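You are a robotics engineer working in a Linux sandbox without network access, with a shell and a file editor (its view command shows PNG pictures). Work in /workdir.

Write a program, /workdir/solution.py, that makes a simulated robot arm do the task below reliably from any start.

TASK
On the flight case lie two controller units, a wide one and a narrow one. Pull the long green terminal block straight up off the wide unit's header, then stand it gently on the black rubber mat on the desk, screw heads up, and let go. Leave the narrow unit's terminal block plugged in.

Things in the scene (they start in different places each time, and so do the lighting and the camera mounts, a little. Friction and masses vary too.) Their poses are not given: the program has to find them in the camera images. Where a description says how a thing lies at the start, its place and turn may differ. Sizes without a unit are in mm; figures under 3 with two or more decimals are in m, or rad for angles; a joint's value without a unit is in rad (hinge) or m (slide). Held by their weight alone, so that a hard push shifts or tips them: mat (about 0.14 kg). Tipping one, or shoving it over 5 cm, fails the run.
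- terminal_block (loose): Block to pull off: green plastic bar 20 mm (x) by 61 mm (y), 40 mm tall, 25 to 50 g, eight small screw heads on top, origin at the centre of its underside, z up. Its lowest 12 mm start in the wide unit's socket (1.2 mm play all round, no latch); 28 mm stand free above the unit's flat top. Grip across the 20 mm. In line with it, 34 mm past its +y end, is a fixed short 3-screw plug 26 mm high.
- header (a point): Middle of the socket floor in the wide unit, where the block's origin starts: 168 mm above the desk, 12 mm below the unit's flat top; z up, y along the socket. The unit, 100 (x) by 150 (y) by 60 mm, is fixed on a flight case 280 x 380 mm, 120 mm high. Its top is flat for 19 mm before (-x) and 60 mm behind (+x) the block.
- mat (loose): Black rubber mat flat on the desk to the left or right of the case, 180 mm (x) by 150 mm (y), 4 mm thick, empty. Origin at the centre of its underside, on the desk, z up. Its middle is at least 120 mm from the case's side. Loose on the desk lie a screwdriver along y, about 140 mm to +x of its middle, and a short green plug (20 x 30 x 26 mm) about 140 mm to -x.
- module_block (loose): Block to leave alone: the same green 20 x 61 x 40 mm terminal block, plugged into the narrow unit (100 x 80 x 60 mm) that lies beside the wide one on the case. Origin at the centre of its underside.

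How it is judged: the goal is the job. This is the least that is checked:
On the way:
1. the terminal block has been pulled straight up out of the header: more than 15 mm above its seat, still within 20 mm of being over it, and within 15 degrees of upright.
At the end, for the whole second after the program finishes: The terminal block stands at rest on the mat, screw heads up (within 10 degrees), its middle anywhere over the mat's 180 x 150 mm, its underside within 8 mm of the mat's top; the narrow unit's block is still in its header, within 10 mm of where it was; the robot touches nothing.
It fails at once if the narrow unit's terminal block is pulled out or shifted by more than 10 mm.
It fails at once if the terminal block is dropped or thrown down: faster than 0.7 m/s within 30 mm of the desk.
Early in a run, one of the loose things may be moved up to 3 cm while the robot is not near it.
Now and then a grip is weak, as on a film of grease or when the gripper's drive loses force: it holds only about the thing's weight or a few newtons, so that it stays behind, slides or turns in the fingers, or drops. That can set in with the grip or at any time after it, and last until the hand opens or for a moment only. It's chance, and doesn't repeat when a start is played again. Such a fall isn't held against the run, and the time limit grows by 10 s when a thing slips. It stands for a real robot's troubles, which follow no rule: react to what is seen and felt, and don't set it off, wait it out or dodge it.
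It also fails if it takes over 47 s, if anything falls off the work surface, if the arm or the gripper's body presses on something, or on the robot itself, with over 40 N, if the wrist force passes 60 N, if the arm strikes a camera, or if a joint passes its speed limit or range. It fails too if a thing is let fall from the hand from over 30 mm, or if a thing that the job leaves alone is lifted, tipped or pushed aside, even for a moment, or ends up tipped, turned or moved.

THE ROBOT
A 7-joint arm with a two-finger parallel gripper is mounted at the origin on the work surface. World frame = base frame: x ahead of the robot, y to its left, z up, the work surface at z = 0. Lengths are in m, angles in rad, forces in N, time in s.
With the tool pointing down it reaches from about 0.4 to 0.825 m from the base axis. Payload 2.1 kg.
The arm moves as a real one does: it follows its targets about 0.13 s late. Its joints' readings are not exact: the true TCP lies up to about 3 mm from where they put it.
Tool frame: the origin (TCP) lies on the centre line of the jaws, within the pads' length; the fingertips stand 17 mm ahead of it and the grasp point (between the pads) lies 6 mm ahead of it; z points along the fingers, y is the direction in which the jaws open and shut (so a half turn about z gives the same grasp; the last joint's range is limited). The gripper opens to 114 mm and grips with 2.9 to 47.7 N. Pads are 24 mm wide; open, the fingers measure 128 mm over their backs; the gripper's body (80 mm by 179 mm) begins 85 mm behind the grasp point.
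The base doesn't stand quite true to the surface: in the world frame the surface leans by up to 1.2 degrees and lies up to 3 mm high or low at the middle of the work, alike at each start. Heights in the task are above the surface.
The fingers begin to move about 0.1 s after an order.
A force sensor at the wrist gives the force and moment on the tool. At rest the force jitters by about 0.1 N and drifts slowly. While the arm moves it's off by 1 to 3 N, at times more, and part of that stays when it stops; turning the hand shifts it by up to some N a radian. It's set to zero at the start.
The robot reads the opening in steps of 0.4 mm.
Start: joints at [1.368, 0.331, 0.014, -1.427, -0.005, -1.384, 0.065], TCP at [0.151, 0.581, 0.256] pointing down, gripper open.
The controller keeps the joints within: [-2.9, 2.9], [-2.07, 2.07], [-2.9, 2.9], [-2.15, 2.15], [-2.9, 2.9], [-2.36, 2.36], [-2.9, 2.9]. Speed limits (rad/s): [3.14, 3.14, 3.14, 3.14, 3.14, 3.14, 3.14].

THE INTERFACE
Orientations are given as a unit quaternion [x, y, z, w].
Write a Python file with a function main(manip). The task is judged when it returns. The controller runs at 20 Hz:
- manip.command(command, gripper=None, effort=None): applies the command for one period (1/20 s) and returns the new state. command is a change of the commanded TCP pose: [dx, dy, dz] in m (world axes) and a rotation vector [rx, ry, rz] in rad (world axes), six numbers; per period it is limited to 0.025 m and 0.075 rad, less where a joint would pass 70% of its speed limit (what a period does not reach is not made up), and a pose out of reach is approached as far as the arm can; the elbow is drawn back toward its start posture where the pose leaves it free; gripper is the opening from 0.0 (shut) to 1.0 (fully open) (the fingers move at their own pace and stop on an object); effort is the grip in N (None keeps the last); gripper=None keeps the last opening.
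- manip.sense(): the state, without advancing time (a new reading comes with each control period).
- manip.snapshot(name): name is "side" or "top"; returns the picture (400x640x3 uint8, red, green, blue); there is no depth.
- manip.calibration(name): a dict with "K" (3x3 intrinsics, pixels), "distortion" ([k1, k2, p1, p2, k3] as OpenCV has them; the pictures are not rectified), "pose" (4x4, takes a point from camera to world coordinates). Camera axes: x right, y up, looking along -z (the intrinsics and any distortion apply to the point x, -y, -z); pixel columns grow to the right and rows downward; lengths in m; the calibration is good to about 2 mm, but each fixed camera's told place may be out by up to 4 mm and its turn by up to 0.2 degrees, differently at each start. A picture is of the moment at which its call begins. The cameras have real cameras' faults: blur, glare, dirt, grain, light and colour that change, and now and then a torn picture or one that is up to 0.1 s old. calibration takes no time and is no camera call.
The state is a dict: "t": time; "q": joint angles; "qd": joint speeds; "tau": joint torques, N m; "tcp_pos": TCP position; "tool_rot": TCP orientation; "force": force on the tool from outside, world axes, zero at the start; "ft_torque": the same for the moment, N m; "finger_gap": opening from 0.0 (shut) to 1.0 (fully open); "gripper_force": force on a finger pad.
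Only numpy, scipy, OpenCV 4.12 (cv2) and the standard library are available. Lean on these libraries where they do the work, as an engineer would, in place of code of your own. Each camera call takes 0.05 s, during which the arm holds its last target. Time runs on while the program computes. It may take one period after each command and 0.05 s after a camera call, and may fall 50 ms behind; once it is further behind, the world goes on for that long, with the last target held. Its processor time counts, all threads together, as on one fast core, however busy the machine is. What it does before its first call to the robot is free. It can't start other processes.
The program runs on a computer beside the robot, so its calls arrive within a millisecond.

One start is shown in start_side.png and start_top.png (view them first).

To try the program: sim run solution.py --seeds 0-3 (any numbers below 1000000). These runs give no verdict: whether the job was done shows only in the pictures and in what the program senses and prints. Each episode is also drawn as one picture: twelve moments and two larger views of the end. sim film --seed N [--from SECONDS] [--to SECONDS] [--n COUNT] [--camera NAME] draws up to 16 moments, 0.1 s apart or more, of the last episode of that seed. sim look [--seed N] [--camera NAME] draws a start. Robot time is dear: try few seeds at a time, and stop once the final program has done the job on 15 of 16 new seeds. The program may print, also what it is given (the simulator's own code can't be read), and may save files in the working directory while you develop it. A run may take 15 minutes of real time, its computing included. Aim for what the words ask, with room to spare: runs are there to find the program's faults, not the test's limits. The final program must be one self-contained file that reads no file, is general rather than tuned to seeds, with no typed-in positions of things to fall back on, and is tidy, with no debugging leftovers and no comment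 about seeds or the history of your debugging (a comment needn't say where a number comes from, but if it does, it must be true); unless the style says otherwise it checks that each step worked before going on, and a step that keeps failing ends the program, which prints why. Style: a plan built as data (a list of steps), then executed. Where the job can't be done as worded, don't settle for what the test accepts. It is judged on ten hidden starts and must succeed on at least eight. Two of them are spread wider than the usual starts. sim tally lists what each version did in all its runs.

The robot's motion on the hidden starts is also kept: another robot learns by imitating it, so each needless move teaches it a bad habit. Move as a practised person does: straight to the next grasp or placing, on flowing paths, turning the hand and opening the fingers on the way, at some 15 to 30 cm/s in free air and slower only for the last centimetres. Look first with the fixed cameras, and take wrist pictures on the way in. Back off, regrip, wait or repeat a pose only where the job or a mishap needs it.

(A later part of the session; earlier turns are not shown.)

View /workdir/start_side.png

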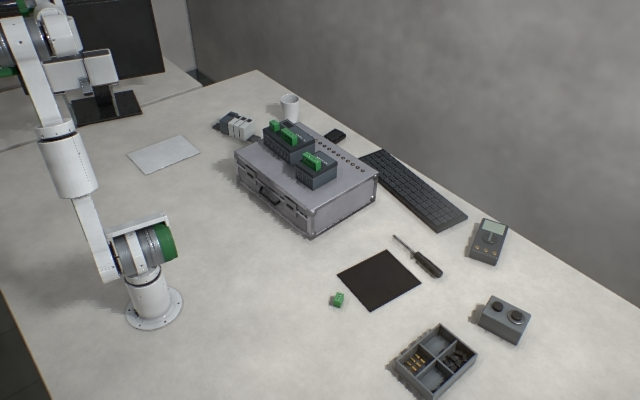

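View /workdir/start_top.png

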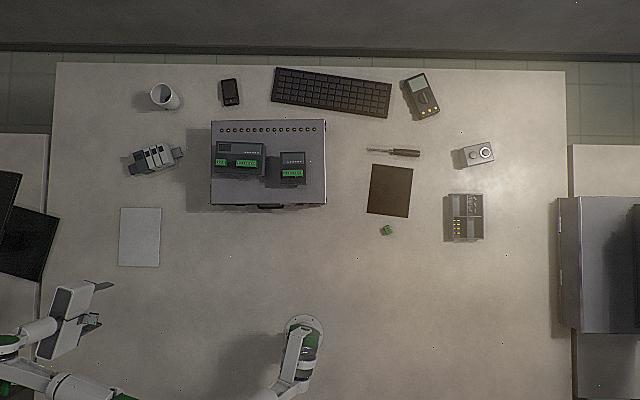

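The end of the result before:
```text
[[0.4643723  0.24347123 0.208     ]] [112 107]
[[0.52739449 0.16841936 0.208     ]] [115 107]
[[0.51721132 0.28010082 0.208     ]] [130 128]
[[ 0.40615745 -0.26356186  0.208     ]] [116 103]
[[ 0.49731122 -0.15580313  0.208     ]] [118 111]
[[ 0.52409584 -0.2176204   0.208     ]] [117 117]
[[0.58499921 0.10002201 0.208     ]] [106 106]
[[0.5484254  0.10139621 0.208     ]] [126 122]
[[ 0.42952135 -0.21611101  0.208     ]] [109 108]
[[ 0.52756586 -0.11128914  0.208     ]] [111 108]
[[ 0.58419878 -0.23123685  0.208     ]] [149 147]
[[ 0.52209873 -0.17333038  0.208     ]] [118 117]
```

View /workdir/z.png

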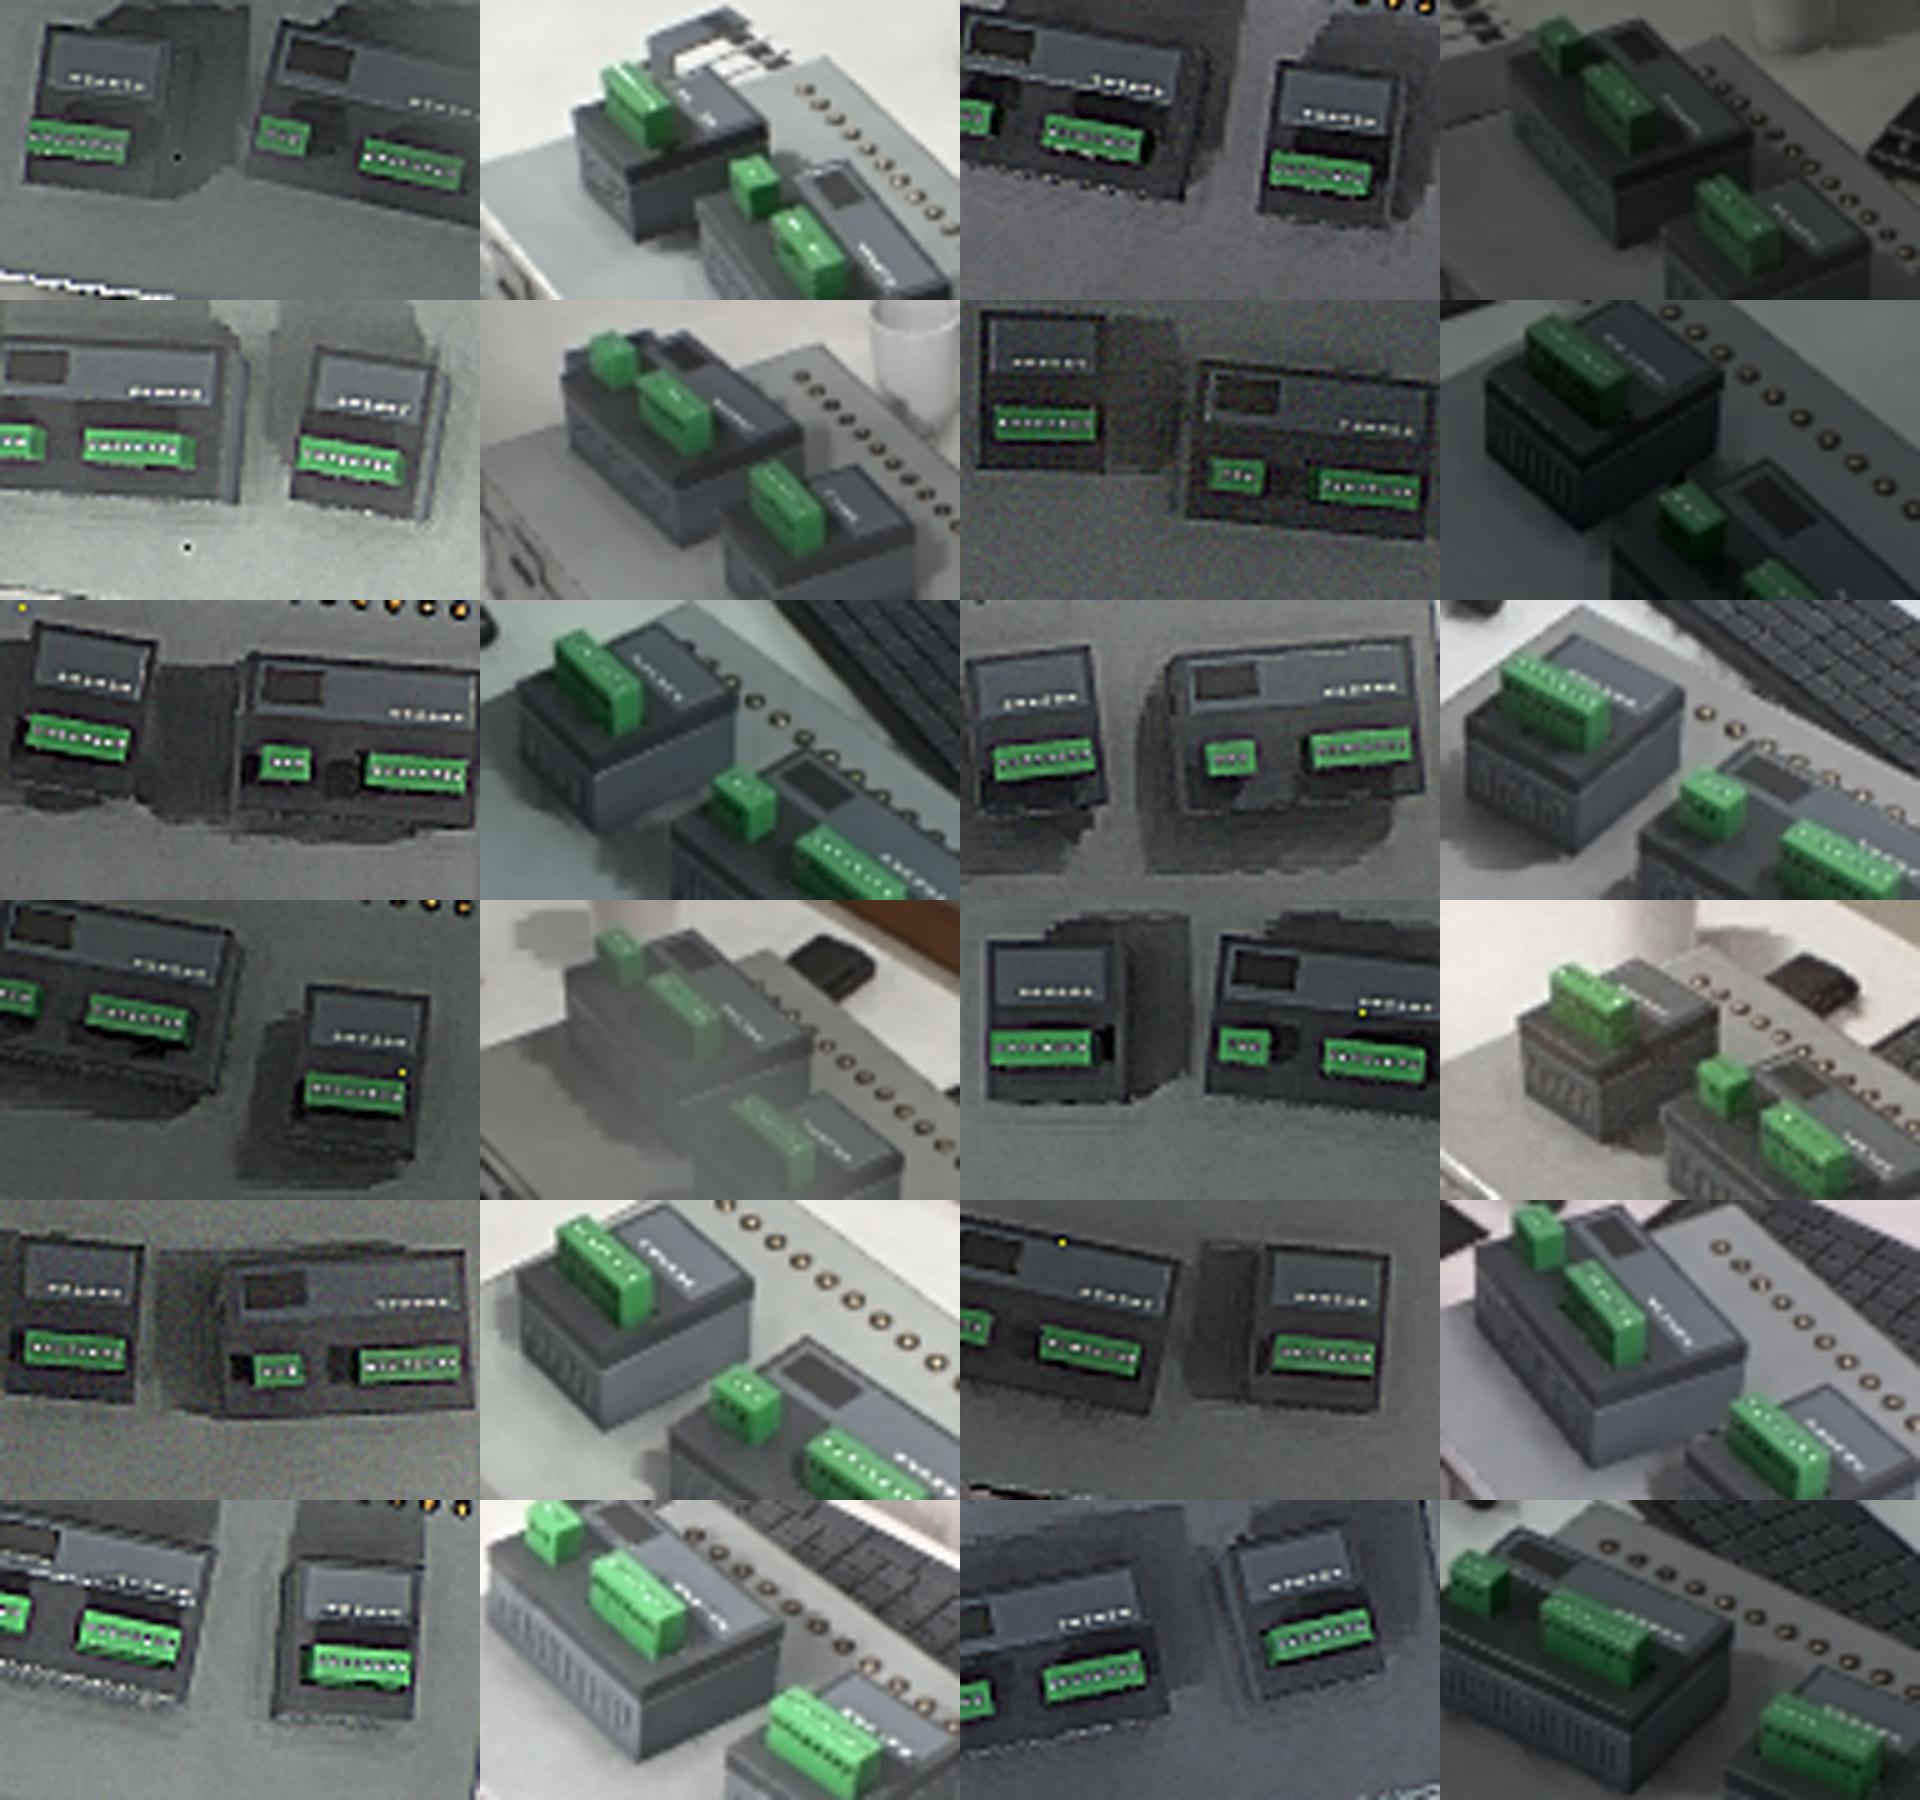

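```bash
cd /workdir; cat > vis.py <<'E'
import cv2
import numpy as np
from scipy.optimize import least_squares
from scipy.spatial.transform import Rotation

BLOCK = np.array([0.020, 0.061, 0.040])
PLUG = np.array([0.020, 0.030, 0.026])
PLUG_OFFSET = BLOCK[1] / 2 + 0.034 + PLUG[1] / 2
UNIT_TOP = 0.180
FREE_HEIGHT = 0.028
MAT = np.array([0.180, 0.150, 0.004])
CORNERS = np.array([[x, y, z] for x in (-.5, .5) for y in (-.5, .5) for z in (-.5, .5)])

def yaw_matrix(yaw):
    return Rotation.from_euler("z", yaw).as_matrix()

class View:
    def __init__(self, calibration, frames):
        self.K, self.distortion, self.pose = (np.asarray(calibration[k], float) for k in ("K", "distortion", "pose"))
        self.rgb = np.median(frames, axis=0).astype(np.float32)
        r,g,b = cv2.split(self.rgb)
        desk = np.median(self.rgb[100:300:4,100:540:4].reshape(-1,3),axis=0)
        r,g,b = cv2.split(self.rgb*(desk.mean()/desk))
        self.grey=(r+g+b)/3
        self.green = (g-(r+b)/2)/(g+0.15*desk.mean())
    def project(self, points):
        local = (np.reshape(points,(-1,3)) - self.pose[:3, 3]) @ self.pose[:3, :3] * [1, -1, -1]
        return cv2.projectPoints(local, np.zeros(3), np.zeros(3), self.K, self.distortion)[0][:, 0]
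    def on_plane(self, pixels, z):
        n = cv2.undistortPoints(np.reshape(pixels, (-1, 1, 2)).astype(float), self.K, self.distortion)[:, 0]
        rays = np.c_[n[:, 0], -n[:, 1], -np.ones(len(n))] @ self.pose[:3, :3].T
        return self.pose[:3, 3] + rays * (z - self.pose[2, 3]) / rays[:, 2:]
E
cat > t1.py <<'E'
from vis import *
import pickle,glob
D=[pickle.load(open(f,'rb')) for f in sorted(glob.glob('data/p*.pkl'))]
out=[]
for d in D:
    V={n:View(d[n+'_cal'],d[n][:3]) for n in('top','side')}
    g=V['top'].green.copy(); g[280:]=0
    n,l,st,ce=cv2.connectedComponentsWithStats((g>.15).astype('u1'))
    k=np.argsort(-st[1:,4])[:2]+1; P=V['top'].on_plane(ce[k].mean(0),.208); print(n,np.sort(st[1:,4])[::-1][:7], [np.percentile(g[l==k[0]],[50,90]).round(2)])
    row=[]
    for v in V.values():
        u,w=v.project(P)[0].astype(int)
        row.append(cv2.resize(np.clip(v.green[w-35:w+35,u-53:u+53]*400+40,0,255).astype('u1'),None,fx=3,fy=3,interpolation=0))
    out.append(np.hstack(row))
out.append(out[0]*0)
cv2.imwrite('z.png',np.vstack([np.hstack(out[i:i+3]) for i in range(0,21,3)]))
E
python3 t1.py
```

View /workdir/z.png

View /workdir/m_top12.png

```text
47 [119 115  60  46  38   6   4] [array([0.29, 0.36])]
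168 [128 121  68  38  11  11   8] [array([0.36, 0.41])]
18 [128 124  68  37   2   1   1] [array([0.33, 0.36])]
2529 [142 120  68  41  10  10   8] [array([0.35, 0.42])]
235 [125 124  65  54  12   9   6] [array([0.4 , 0.46])]
177 [127 124  59  47  20  11   4] [array([0.34, 0.37])]
203 [131 128  74  43  19   6   6] [array([0.34, 0.39])]
60 [139 131  67  47  28   3   3] [array([0.39, 0.43])]
1117 [128 118  57  49  44  43  25] [array([0.27, 0.33])]
72 [121 119  68  50  27   4   3] [array([0.34, 0.37])]
58 [162 156  74  45   8   5   3] [array([0.34, 0.37])]
23 [133 133  61  41   2   1   1] [array([0.33, 0.35])]
344 [144 133  65  54  17  11  11] [array([0.41, 0.47])]
1846 [139 126  65  48  44  41  22] [array([0.31, 0.38])]
67 [132 129  72  42  19   9   6] [array([0.38, 0.45])]
25 [144 130  77  41  19  14   9] [array([0.36, 0.4 ])]
4287 [139 134  75  50  40  34  21] [array([0.4 , 0.48])]
77 [151 144  79  48  23   8   5] [array([0.4 , 0.44])]
385 [156 153  80  41  18  11   5] [array([0.4 , 0.46])]
2236 [145 141  66  43  22  19  16] [array([0.33, 0.41])]
```

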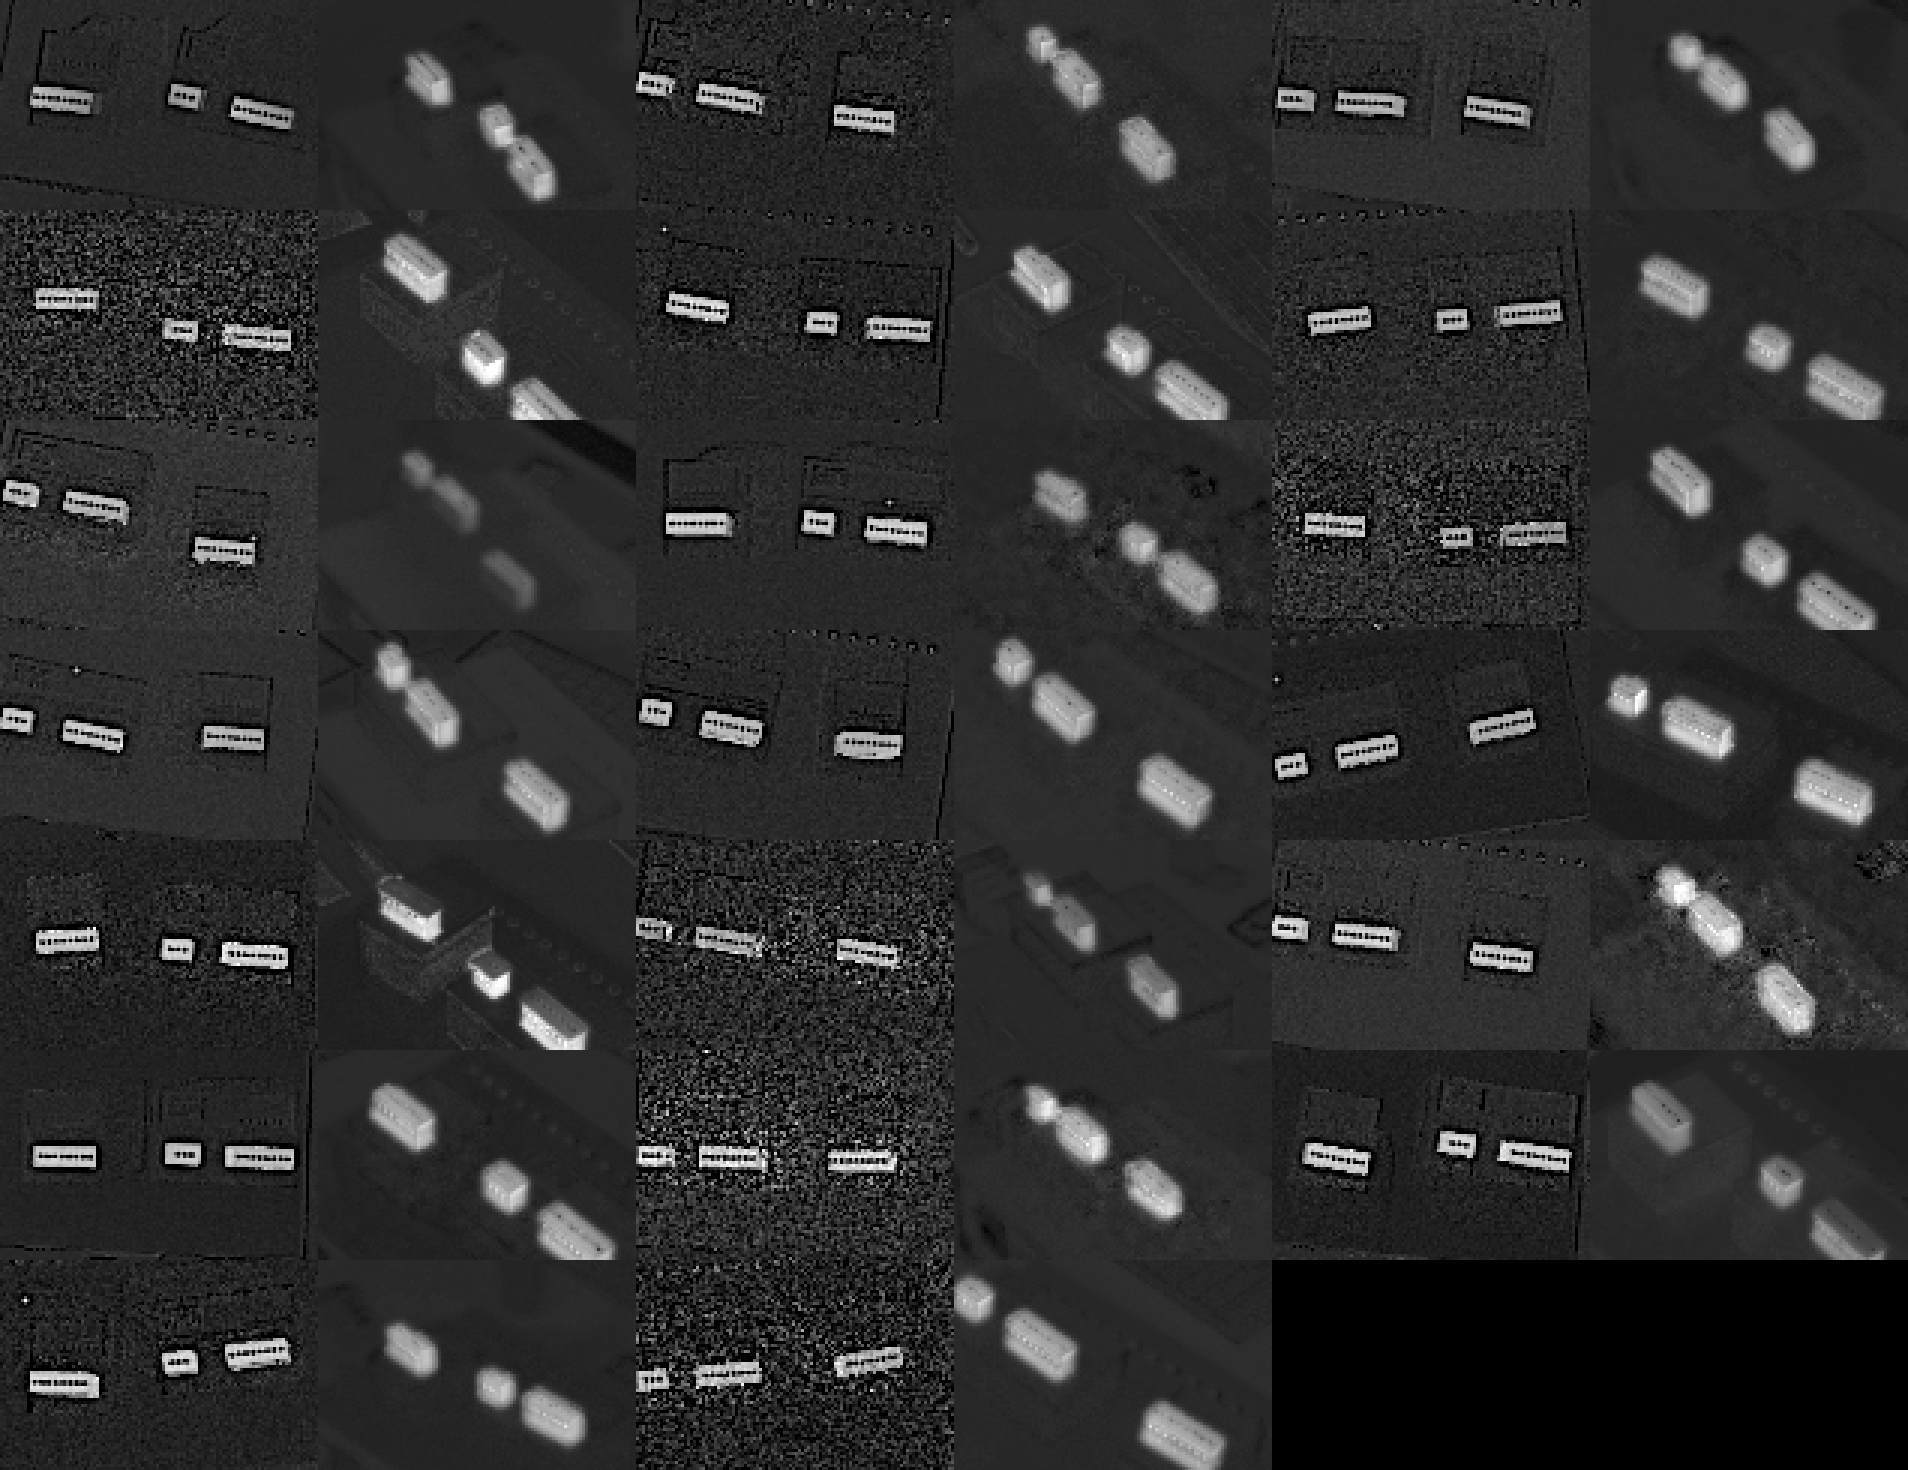

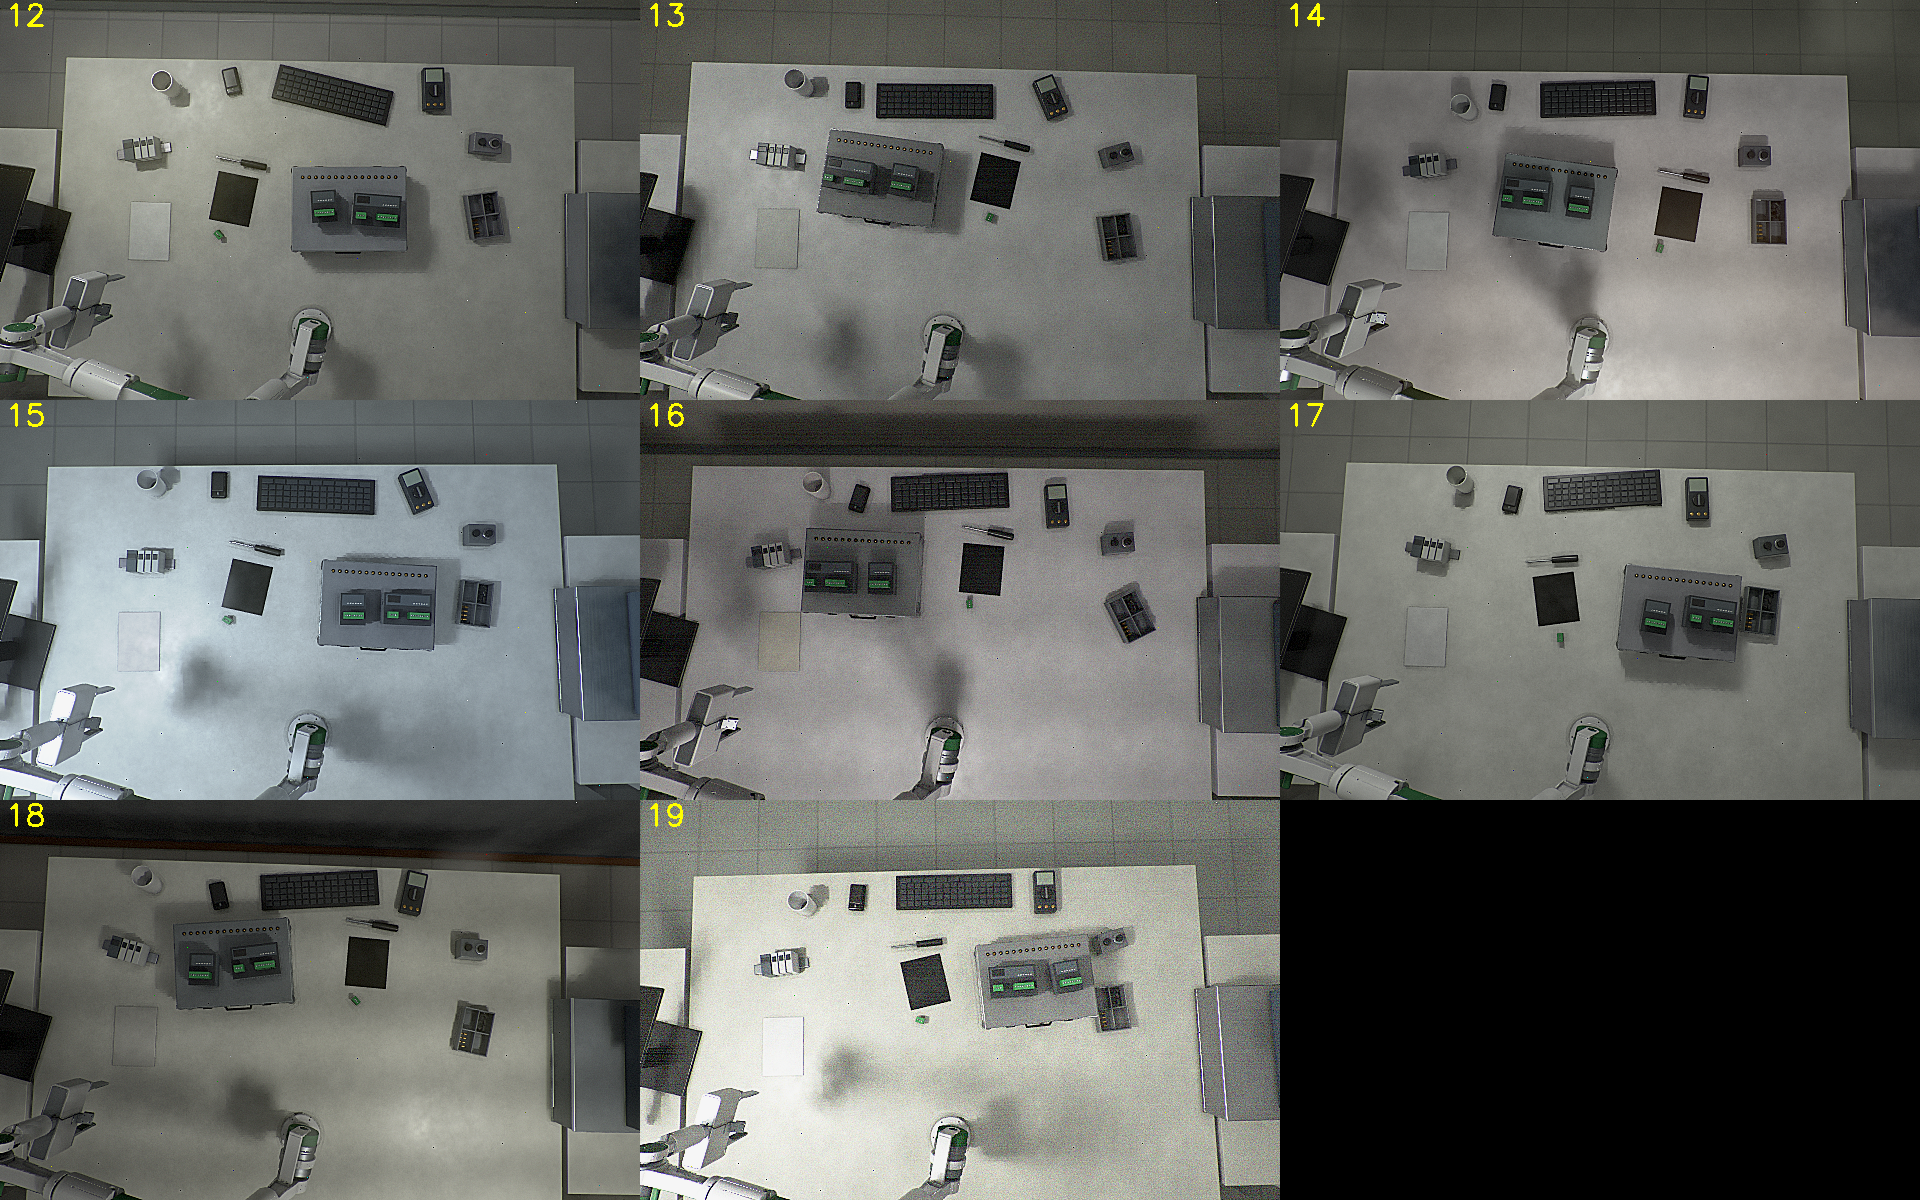

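```bash
cd /workdir; cat > vis.py <<'E'
from dataclasses import dataclass

import cv2
import numpy as np
from scipy.optimize import least_squares
from scipy.spatial.transform import Rotation
from scipy.special import expit

cv2.setNumThreads(1)
BLOCK = np.array([0.020, 0.061, 0.040])
PLUG = np.array([0.020, 0.030, 0.026])
PLUG_OFFSET = BLOCK[1] / 2 + 0.034 + PLUG[1] / 2
UNIT_TOP = 0.180
FREE_HEIGHT = 0.028
MAT = np.array([0.180, 0.150, 0.004])
UP = np.array([0.0, 0.0, 1.0])
CORNERS = np.array([[x, y, z] for x in (-.5, .5) for y in (-.5, .5) for z in (0, 1)])

class StepFailed(Exception): pass

def turn(yaw):
    c, s = np.cos(yaw), np.sin(yaw)
    return np.array([[c, -s, 0], [s, c, 0], [0, 0, 1]])

def half_turn_wrap(angle):
    return (angle + np.pi / 2) % np.pi - np.pi / 2

def box(size, base, yaw):
    """Corners of a box that stands with the middle of its underside at `base`."""
    return base + (CORNERS * size) @ turn(yaw).T

class View:
    """A calibrated picture, reduced to brightness and greenness."""

    def __init__(self, calibration, frames):
        self.K, self.distortion, self.pose = (
            np.asarray(calibration[key], float) for key in ("K", "distortion", "pose"))
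        a, b, c = frames
        rgb = np.maximum(np.minimum(a, b), np.minimum(np.maximum(a, b), c)).astype(np.float32)
        white = np.median(rgb[100:300:4, 100:540:4].reshape(-1, 3), axis=0) + 1
        r, g, b = (channel / level for channel, level in zip(cv2.split(rgb), white))
        self.grey = (r + g + b) / 3
        self.green = (g - (r + b) / 2) / (g + 0.15)

    def project(self, points):
        local = (np.reshape(points, (-1, 3)) - self.pose[:3, 3]) @ self.pose[:3, :3] * [1, -1, -1]
        return cv2.projectPoints(local, np.zeros(3), np.zeros(3), self.K, self.distortion)[0][:, 0]

    def on_plane(self, pixels, z):
        pixels = np.reshape(pixels, (-1, 1, 2)).astype(float)
        flat = cv2.undistortPoints(pixels, self.K, self.distortion)[:, 0]
        rays = np.c_[flat[:, 0], -flat[:, 1], -np.ones(len(flat))] @ self.pose[:3, :3].T
        return self.pose[:3, 3] + rays * (z - self.pose[2, 3]) / rays[:, 2:]

    def window(self, points, margin):
        """Coordinates and greenness of the pixels around the given world points."""
        pixels = self.project(points)
        limit = np.array(self.green.shape[::-1])
        low = np.clip(pixels.min(0) - margin, 0, limit - 2).astype(int)
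        high = np.clip(pixels.max(0) + margin + 1, low + 2, limit).astype(int)
        u, v = np.mgrid[low[0]:high[0], low[1]:high[1]].reshape(2, -1)
        return np.c_[u, v].astype(float), self.green[v, u]

    def silhouette(self, corners, pixels):
        """How much of each pixel a convex body covers, with slightly blurred edges."""
        outline = self.project(corners)
        outline = outline[cv2.convexHull(outline.astype(np.float32), returnPoints=False)[:, 0]]
        edges = np.roll(outline, -1, axis=0) - outline
        inward = edges[:, ::-1] * [-1, 1] / np.linalg.norm(edges, axis=1, keepdims=True)
        depth = (inward @ pixels.T - np.sum(inward * outline, axis=1, keepdims=True)).min(0)
        return expit(depth / 0.45)

@dataclass
class Patch:
    centre: np.ndarray
    yaw: float
    width: float
    length: float

def patches(view, mask, z, min_pixels):
    """Rectangles that match the mask's blobs on the plane at height z; y runs along their length."""
    count, labels, stats, _ = cv2.connectedComponentsWithStats(mask.astype(np.uint8))
    for label in np.flatnonzero((stats[:, 4] >= min_pixels) & (stats[:, 4] < 6000)):
        left, top, width, height, _ = stats[label]
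        rows, columns = np.nonzero(labels[top:top + height, left:left + width] == label)
        points = view.on_plane(np.c_[columns + left, rows + top], z)
        variances, axes = np.linalg.eigh(np.cov(points[:, :2].T))
        yaw = half_turn_wrap(np.arctan2(axes[1, 0], axes[0, 0]))
        yield Patch(points.mean(0), yaw, *np.sqrt(12 * np.abs(variances))), len(points)

def green_patches(view, z, level):
    mask = cv2.GaussianBlur(view.green, (0, 0), 1.0) > level
    mask = cv2.morphologyEx(mask.astype(np.uint8), cv2.MORPH_CLOSE, np.ones((3, 3)))
    return [patch for patch, _ in patches(view, mask, z, 20)]

def fit_green(views, bodies, guess, scale):
    """Fit the parameters of `bodies` (a function giving corner sets) to the green in the views."""
    guess = np.asarray(guess, float)
    windows = [view.window(np.vstack(bodies(guess)), 6) for view in views]

    def misfit(offset):
        parts = []
        for view, (pixels, green) in zip(views, windows):
            cover = np.max([view.silhouette(body, pixels) for body in bodies(guess + offset * scale)], axis=0)
            cover, green = cover - cover.mean(), green - green.mean()
            gain = max(cover @ green, 0) / (cover @ cover + 1e-9)
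            parts.append((green - gain * cover) / (np.linalg.norm(green) + 1e-9))
        return np.concatenate(parts)

    result = least_squares(misfit, np.zeros(len(guess)), method="trf", diff_step=None, max_nfev=15, ftol=1e-4)
    return guess + result.x * scale, 1 - 2 * result.cost / len(views)

def seated_bodies(pose):
    base, yaw = pose[:3], pose[3]
    return [box([*BLOCK[:2], FREE_HEIGHT], base, yaw), box(PLUG, base + turn(yaw)[:, 1] * PLUG_OFFSET, yaw)]

def find_seated(top, side):
    for level in (0.12, 0.07, 0.18):
        found = green_patches(top, UNIT_TOP + FREE_HEIGHT, level)
        bars = [p for p in found if 0.050 < p.length < 0.085 and p.width < 0.036]
        plugs = [p for p in found if 0.020 < p.length < 0.048]
        for bar in bars:
            for plug in plugs:
                across, along, _ = (plug.centre - bar.centre) @ turn(bar.yaw)
                if abs(across) < 0.015 and abs(along - PLUG_OFFSET) < 0.012:
                    guess = [*bar.centre[:2], UNIT_TOP, bar.yaw - np.arctan2(across, along)]
                    return guess

def find_mat(top):
    grey = cv2.medianBlur(top.grey, 3)
    desk = cv2.morphologyEx(grey, cv2.MORPH_CLOSE, np.ones((71, 71)))
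    best=[]
    for level in (0.45, 0.3, 0.6, 0.75):
        mask = cv2.morphologyEx((grey < level * desk).astype(np.uint8), cv2.MORPH_OPEN, np.ones((7, 7)))
        for patch, _ in patches(top, mask, MAT[2], 1000):
            if abs(patch.length - MAT[0]) < 0.015 and abs(patch.width - MAT[1]) < 0.015:
                best.append((level,patch))
    return best
E
cat > t1.py <<'E'
from vis import *
import pickle,glob,time
np.set_printoptions(precision=1,suppress=True,linewidth=200)
D=[pickle.load(open(f,'rb')) for f in sorted(glob.glob('data/p*.pkl'))]
for d in D:
    t=time.time()
    top,side=[View(d[n+'_cal'],d[n][:3]) for n in('top','side')]
    g=find_seated(top,side)
    p,q=fit_green([top,side],seated_bodies,g,np.array([.003,.003,.003,.03]))
    t1=time.time()-t
    p2,q2=fit_green([top],lambda a:seated_bodies(np.r_[a[:2],.18,a[2]]),[g[0],g[1],g[3]],np.array([.003,.003,.03]))
    p3,q3=fit_green([side],lambda a:seated_bodies(np.r_[a[:2],.18,a[2]]),[g[0],g[1],g[3]],np.array([.003,.003,.03]))
    t=time.time();m=find_mat(top)
    k=[1e3,1e3,1e3,57.3];k2=[1e3,1e3,57.3]
    print(p*k,'%.2f'%q,'top',(p2-p[[0,1,3]])*k2,'%.2f'%q2,'side',(p3-p[[0,1,3]])*k2,'%.2f'%q3,'%.2f %.2f'%(t1,time.time()-t),[l for l,_ in m],m[0][1].centre*1e3,'%.3f %.3f'%(m[0][1].length,m[0][1].width))
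E
python3 t1.py
```

```text
[457.7 146.2 172.8 -12.9] 0.71 top [-0.3 -2.2 -0.1] 0.55 side [-6.1 -6.9  0.2] 0.89 0.04 0.01 [0.6, 0.75] [ 510.8 -127.8    4. ] 0.179 0.148
[536.8 243.4 181.2  -9. ] 0.61 top [ 0.5 -2.9  0.1] 0.43 side [ 0.   7.2 -0.2] 0.91 0.03 0.02 [0.45, 0.3, 0.6, 0.75, 0.75] [ 507.4 -244.7    4. ] 0.177 0.147
[522.4 347.7 190.3  -3.7] 0.73 top [0.9 5.1 0.2] 0.56 side [ 9.5 11.2 -0.3] 0.93 0.03 0.01 [0.45, 0.6, 0.75] [ 531.8 -100.6    4. ] 0.177 0.147
[ 384.  -363.6  166.7   -6.8] 0.58 top [1.1 0.8 0.2] 0.33 side [-10.5  -6.2  -0.7] 0.88 0.03 0.01 [0.45, 0.6, 0.75] [516.9 160.4   4. ] 0.178 0.148
[ 487.7 -258.3  172.3   -4.2] 0.66 top [ 0.1 -1.  -0.1] 0.49 side [-8.  -2.5 -0.2] 0.93 0.02 0.01 [0.45, 0.3, 0.6, 0.75] [528.6 329.5   4. ] 0.178 0.149
[ 531.6 -317.   172.8    5.6] 0.71 top [-0.8  1.9  0.2] 0.47 side [-6.4 -5.4 -0.8] 0.96 0.03 0.01 [0.45, 0.3, 0.6, 0.75] [565.7 212.4   4. ] 0.179 0.149
[609.2 169.3 181.3  -9.3] 0.69 top [-0.   0.8 -0.1] 0.52 side [1.9 0.2 0.3] 0.87 0.02 0.01 [0.45, 0.6, 0.75] [ 595.6 -352.     4. ] 0.178 0.148
[547.7  -0.8 181.3  -5.3] 0.68 top [-0.2  0.9  0.2] 0.50 side [ 2.  -1.7 -0.6] 0.92 0.03 0.02 [0.45, 0.3, 0.6, 0.75, 0.75] [ 519.3 -291.5    4. ] 0.177 0.147
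[ 423.3 -318.4  179.2    1.3] 0.64 top [-0.1  1.   0.4] 0.34 side [-0.5 -1.1 -0.7] 0.95 0.02 0.02 [0.45, 0.3, 0.6, 0.75] [481.2 253.6   4. ] 0.178 0.148
[530.  -39.9 179.4 -11.9] 0.72 top [-0.1  0.4  0.2] 0.51 side [-0.7 -1.9 -0.6] 0.93 0.03 0.02 [0.45, 0.3, 0.6, 0.75] [597.8 332.9   4. ] 0.180 0.148
[ 592.3 -160.9  181.9  -11.5] 0.69 top [ 0.8 -0.9  0.1] 0.47 side [ 0.7  2.7 -0.5] 0.92 0.03 0.02 [0.45, 0.3, 0.6, 0.75] [581.9 212.    4. ] 0.179 0.150
[ 513.9 -106.9  169.7    9.4] 0.63 top [-2.3  3.1  0.4] 0.51 side [ -6.4 -12.5  -0.7] 0.92 0.03 0.02 [0.45, 0.3, 0.6, 0.75] [591.1 307.9   4. ] 0.179 0.151
[ 403.3 -234.4  170.5   -3.3] 0.57 top [0.3 0.6 0.2] 0.41 side [-7.7 -6.  -0.8] 0.73 0.03 0.01 [0.45, 0.6, 0.75, 0.75] [456.3 293.1   4. ] 0.178 0.149
[522.5 279.4 181.6  -9. ] 0.59 top [ 0.9 -0.5  0.5] 0.34 side [ 1.1  5.5 -0.4] 0.87 0.03 0.01 [0.45, 0.3, 0.6, 0.75, 0.75] [ 555.9 -179.2    4. ] 0.177 0.147
[466.9 175.  176.6  -5.6] 0.68 top [-0.2 -1.1 -0. ] 0.51 side [-3.1 -3.4  0.2] 0.85 0.02 0.02 [0.45, 0.6, 0.75] [ 438.8 -313.3    4. ] 0.177 0.147
[ 406.4 -349.8  175.5   -3.9] 0.72 top [-0.2  1.5  0. ] 0.50 side [-3.1 -3.5 -0.2] 0.94 0.03 0.02 [0.45, 0.6, 0.75, 0.75] [521.  213.6   4. ] 0.177 0.147
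[523.3 325.4 186.6  -1.5] 0.56 top [0.5 3.9 0.8] 0.23 side [ 6.   8.  -0.4] 0.89 0.02 0.02 [0.45, 0.3, 0.6, 0.75, 0.75] [ 595.4 -129.4    4. ] 0.178 0.148
[ 406.9 -399.4  171.2   -7.4] 0.60 top [ 0.4 -0.2 -0. ] 0.46 side [-9.  -3.  -1.3] 0.82 0.03 0.01 [0.45, 0.3, 0.6, 0.75] [477.8 133.1   4. ] 0.177 0.148
[573.3 118.3 172.6   8.1] 0.73 top [-1.  -1.3  0.1] 0.52 side [-6.9 -9.  -0.4] 0.94 0.03 0.02 [0.45, 0.3, 0.6, 0.75, 0.75] [ 616.  -225.9    4. ] 0.178 0.148
[ 512.6 -234.9  164.8    2.9] 0.54 top [ 0.6 -8.9  0.2] 0.28 side [-13.9 -10.4  -1.2] 0.96 0.04 0.01 [0.45, 0.3, 0.6, 0.75] [557.9  81.8   4. ] 0.177 0.147
```

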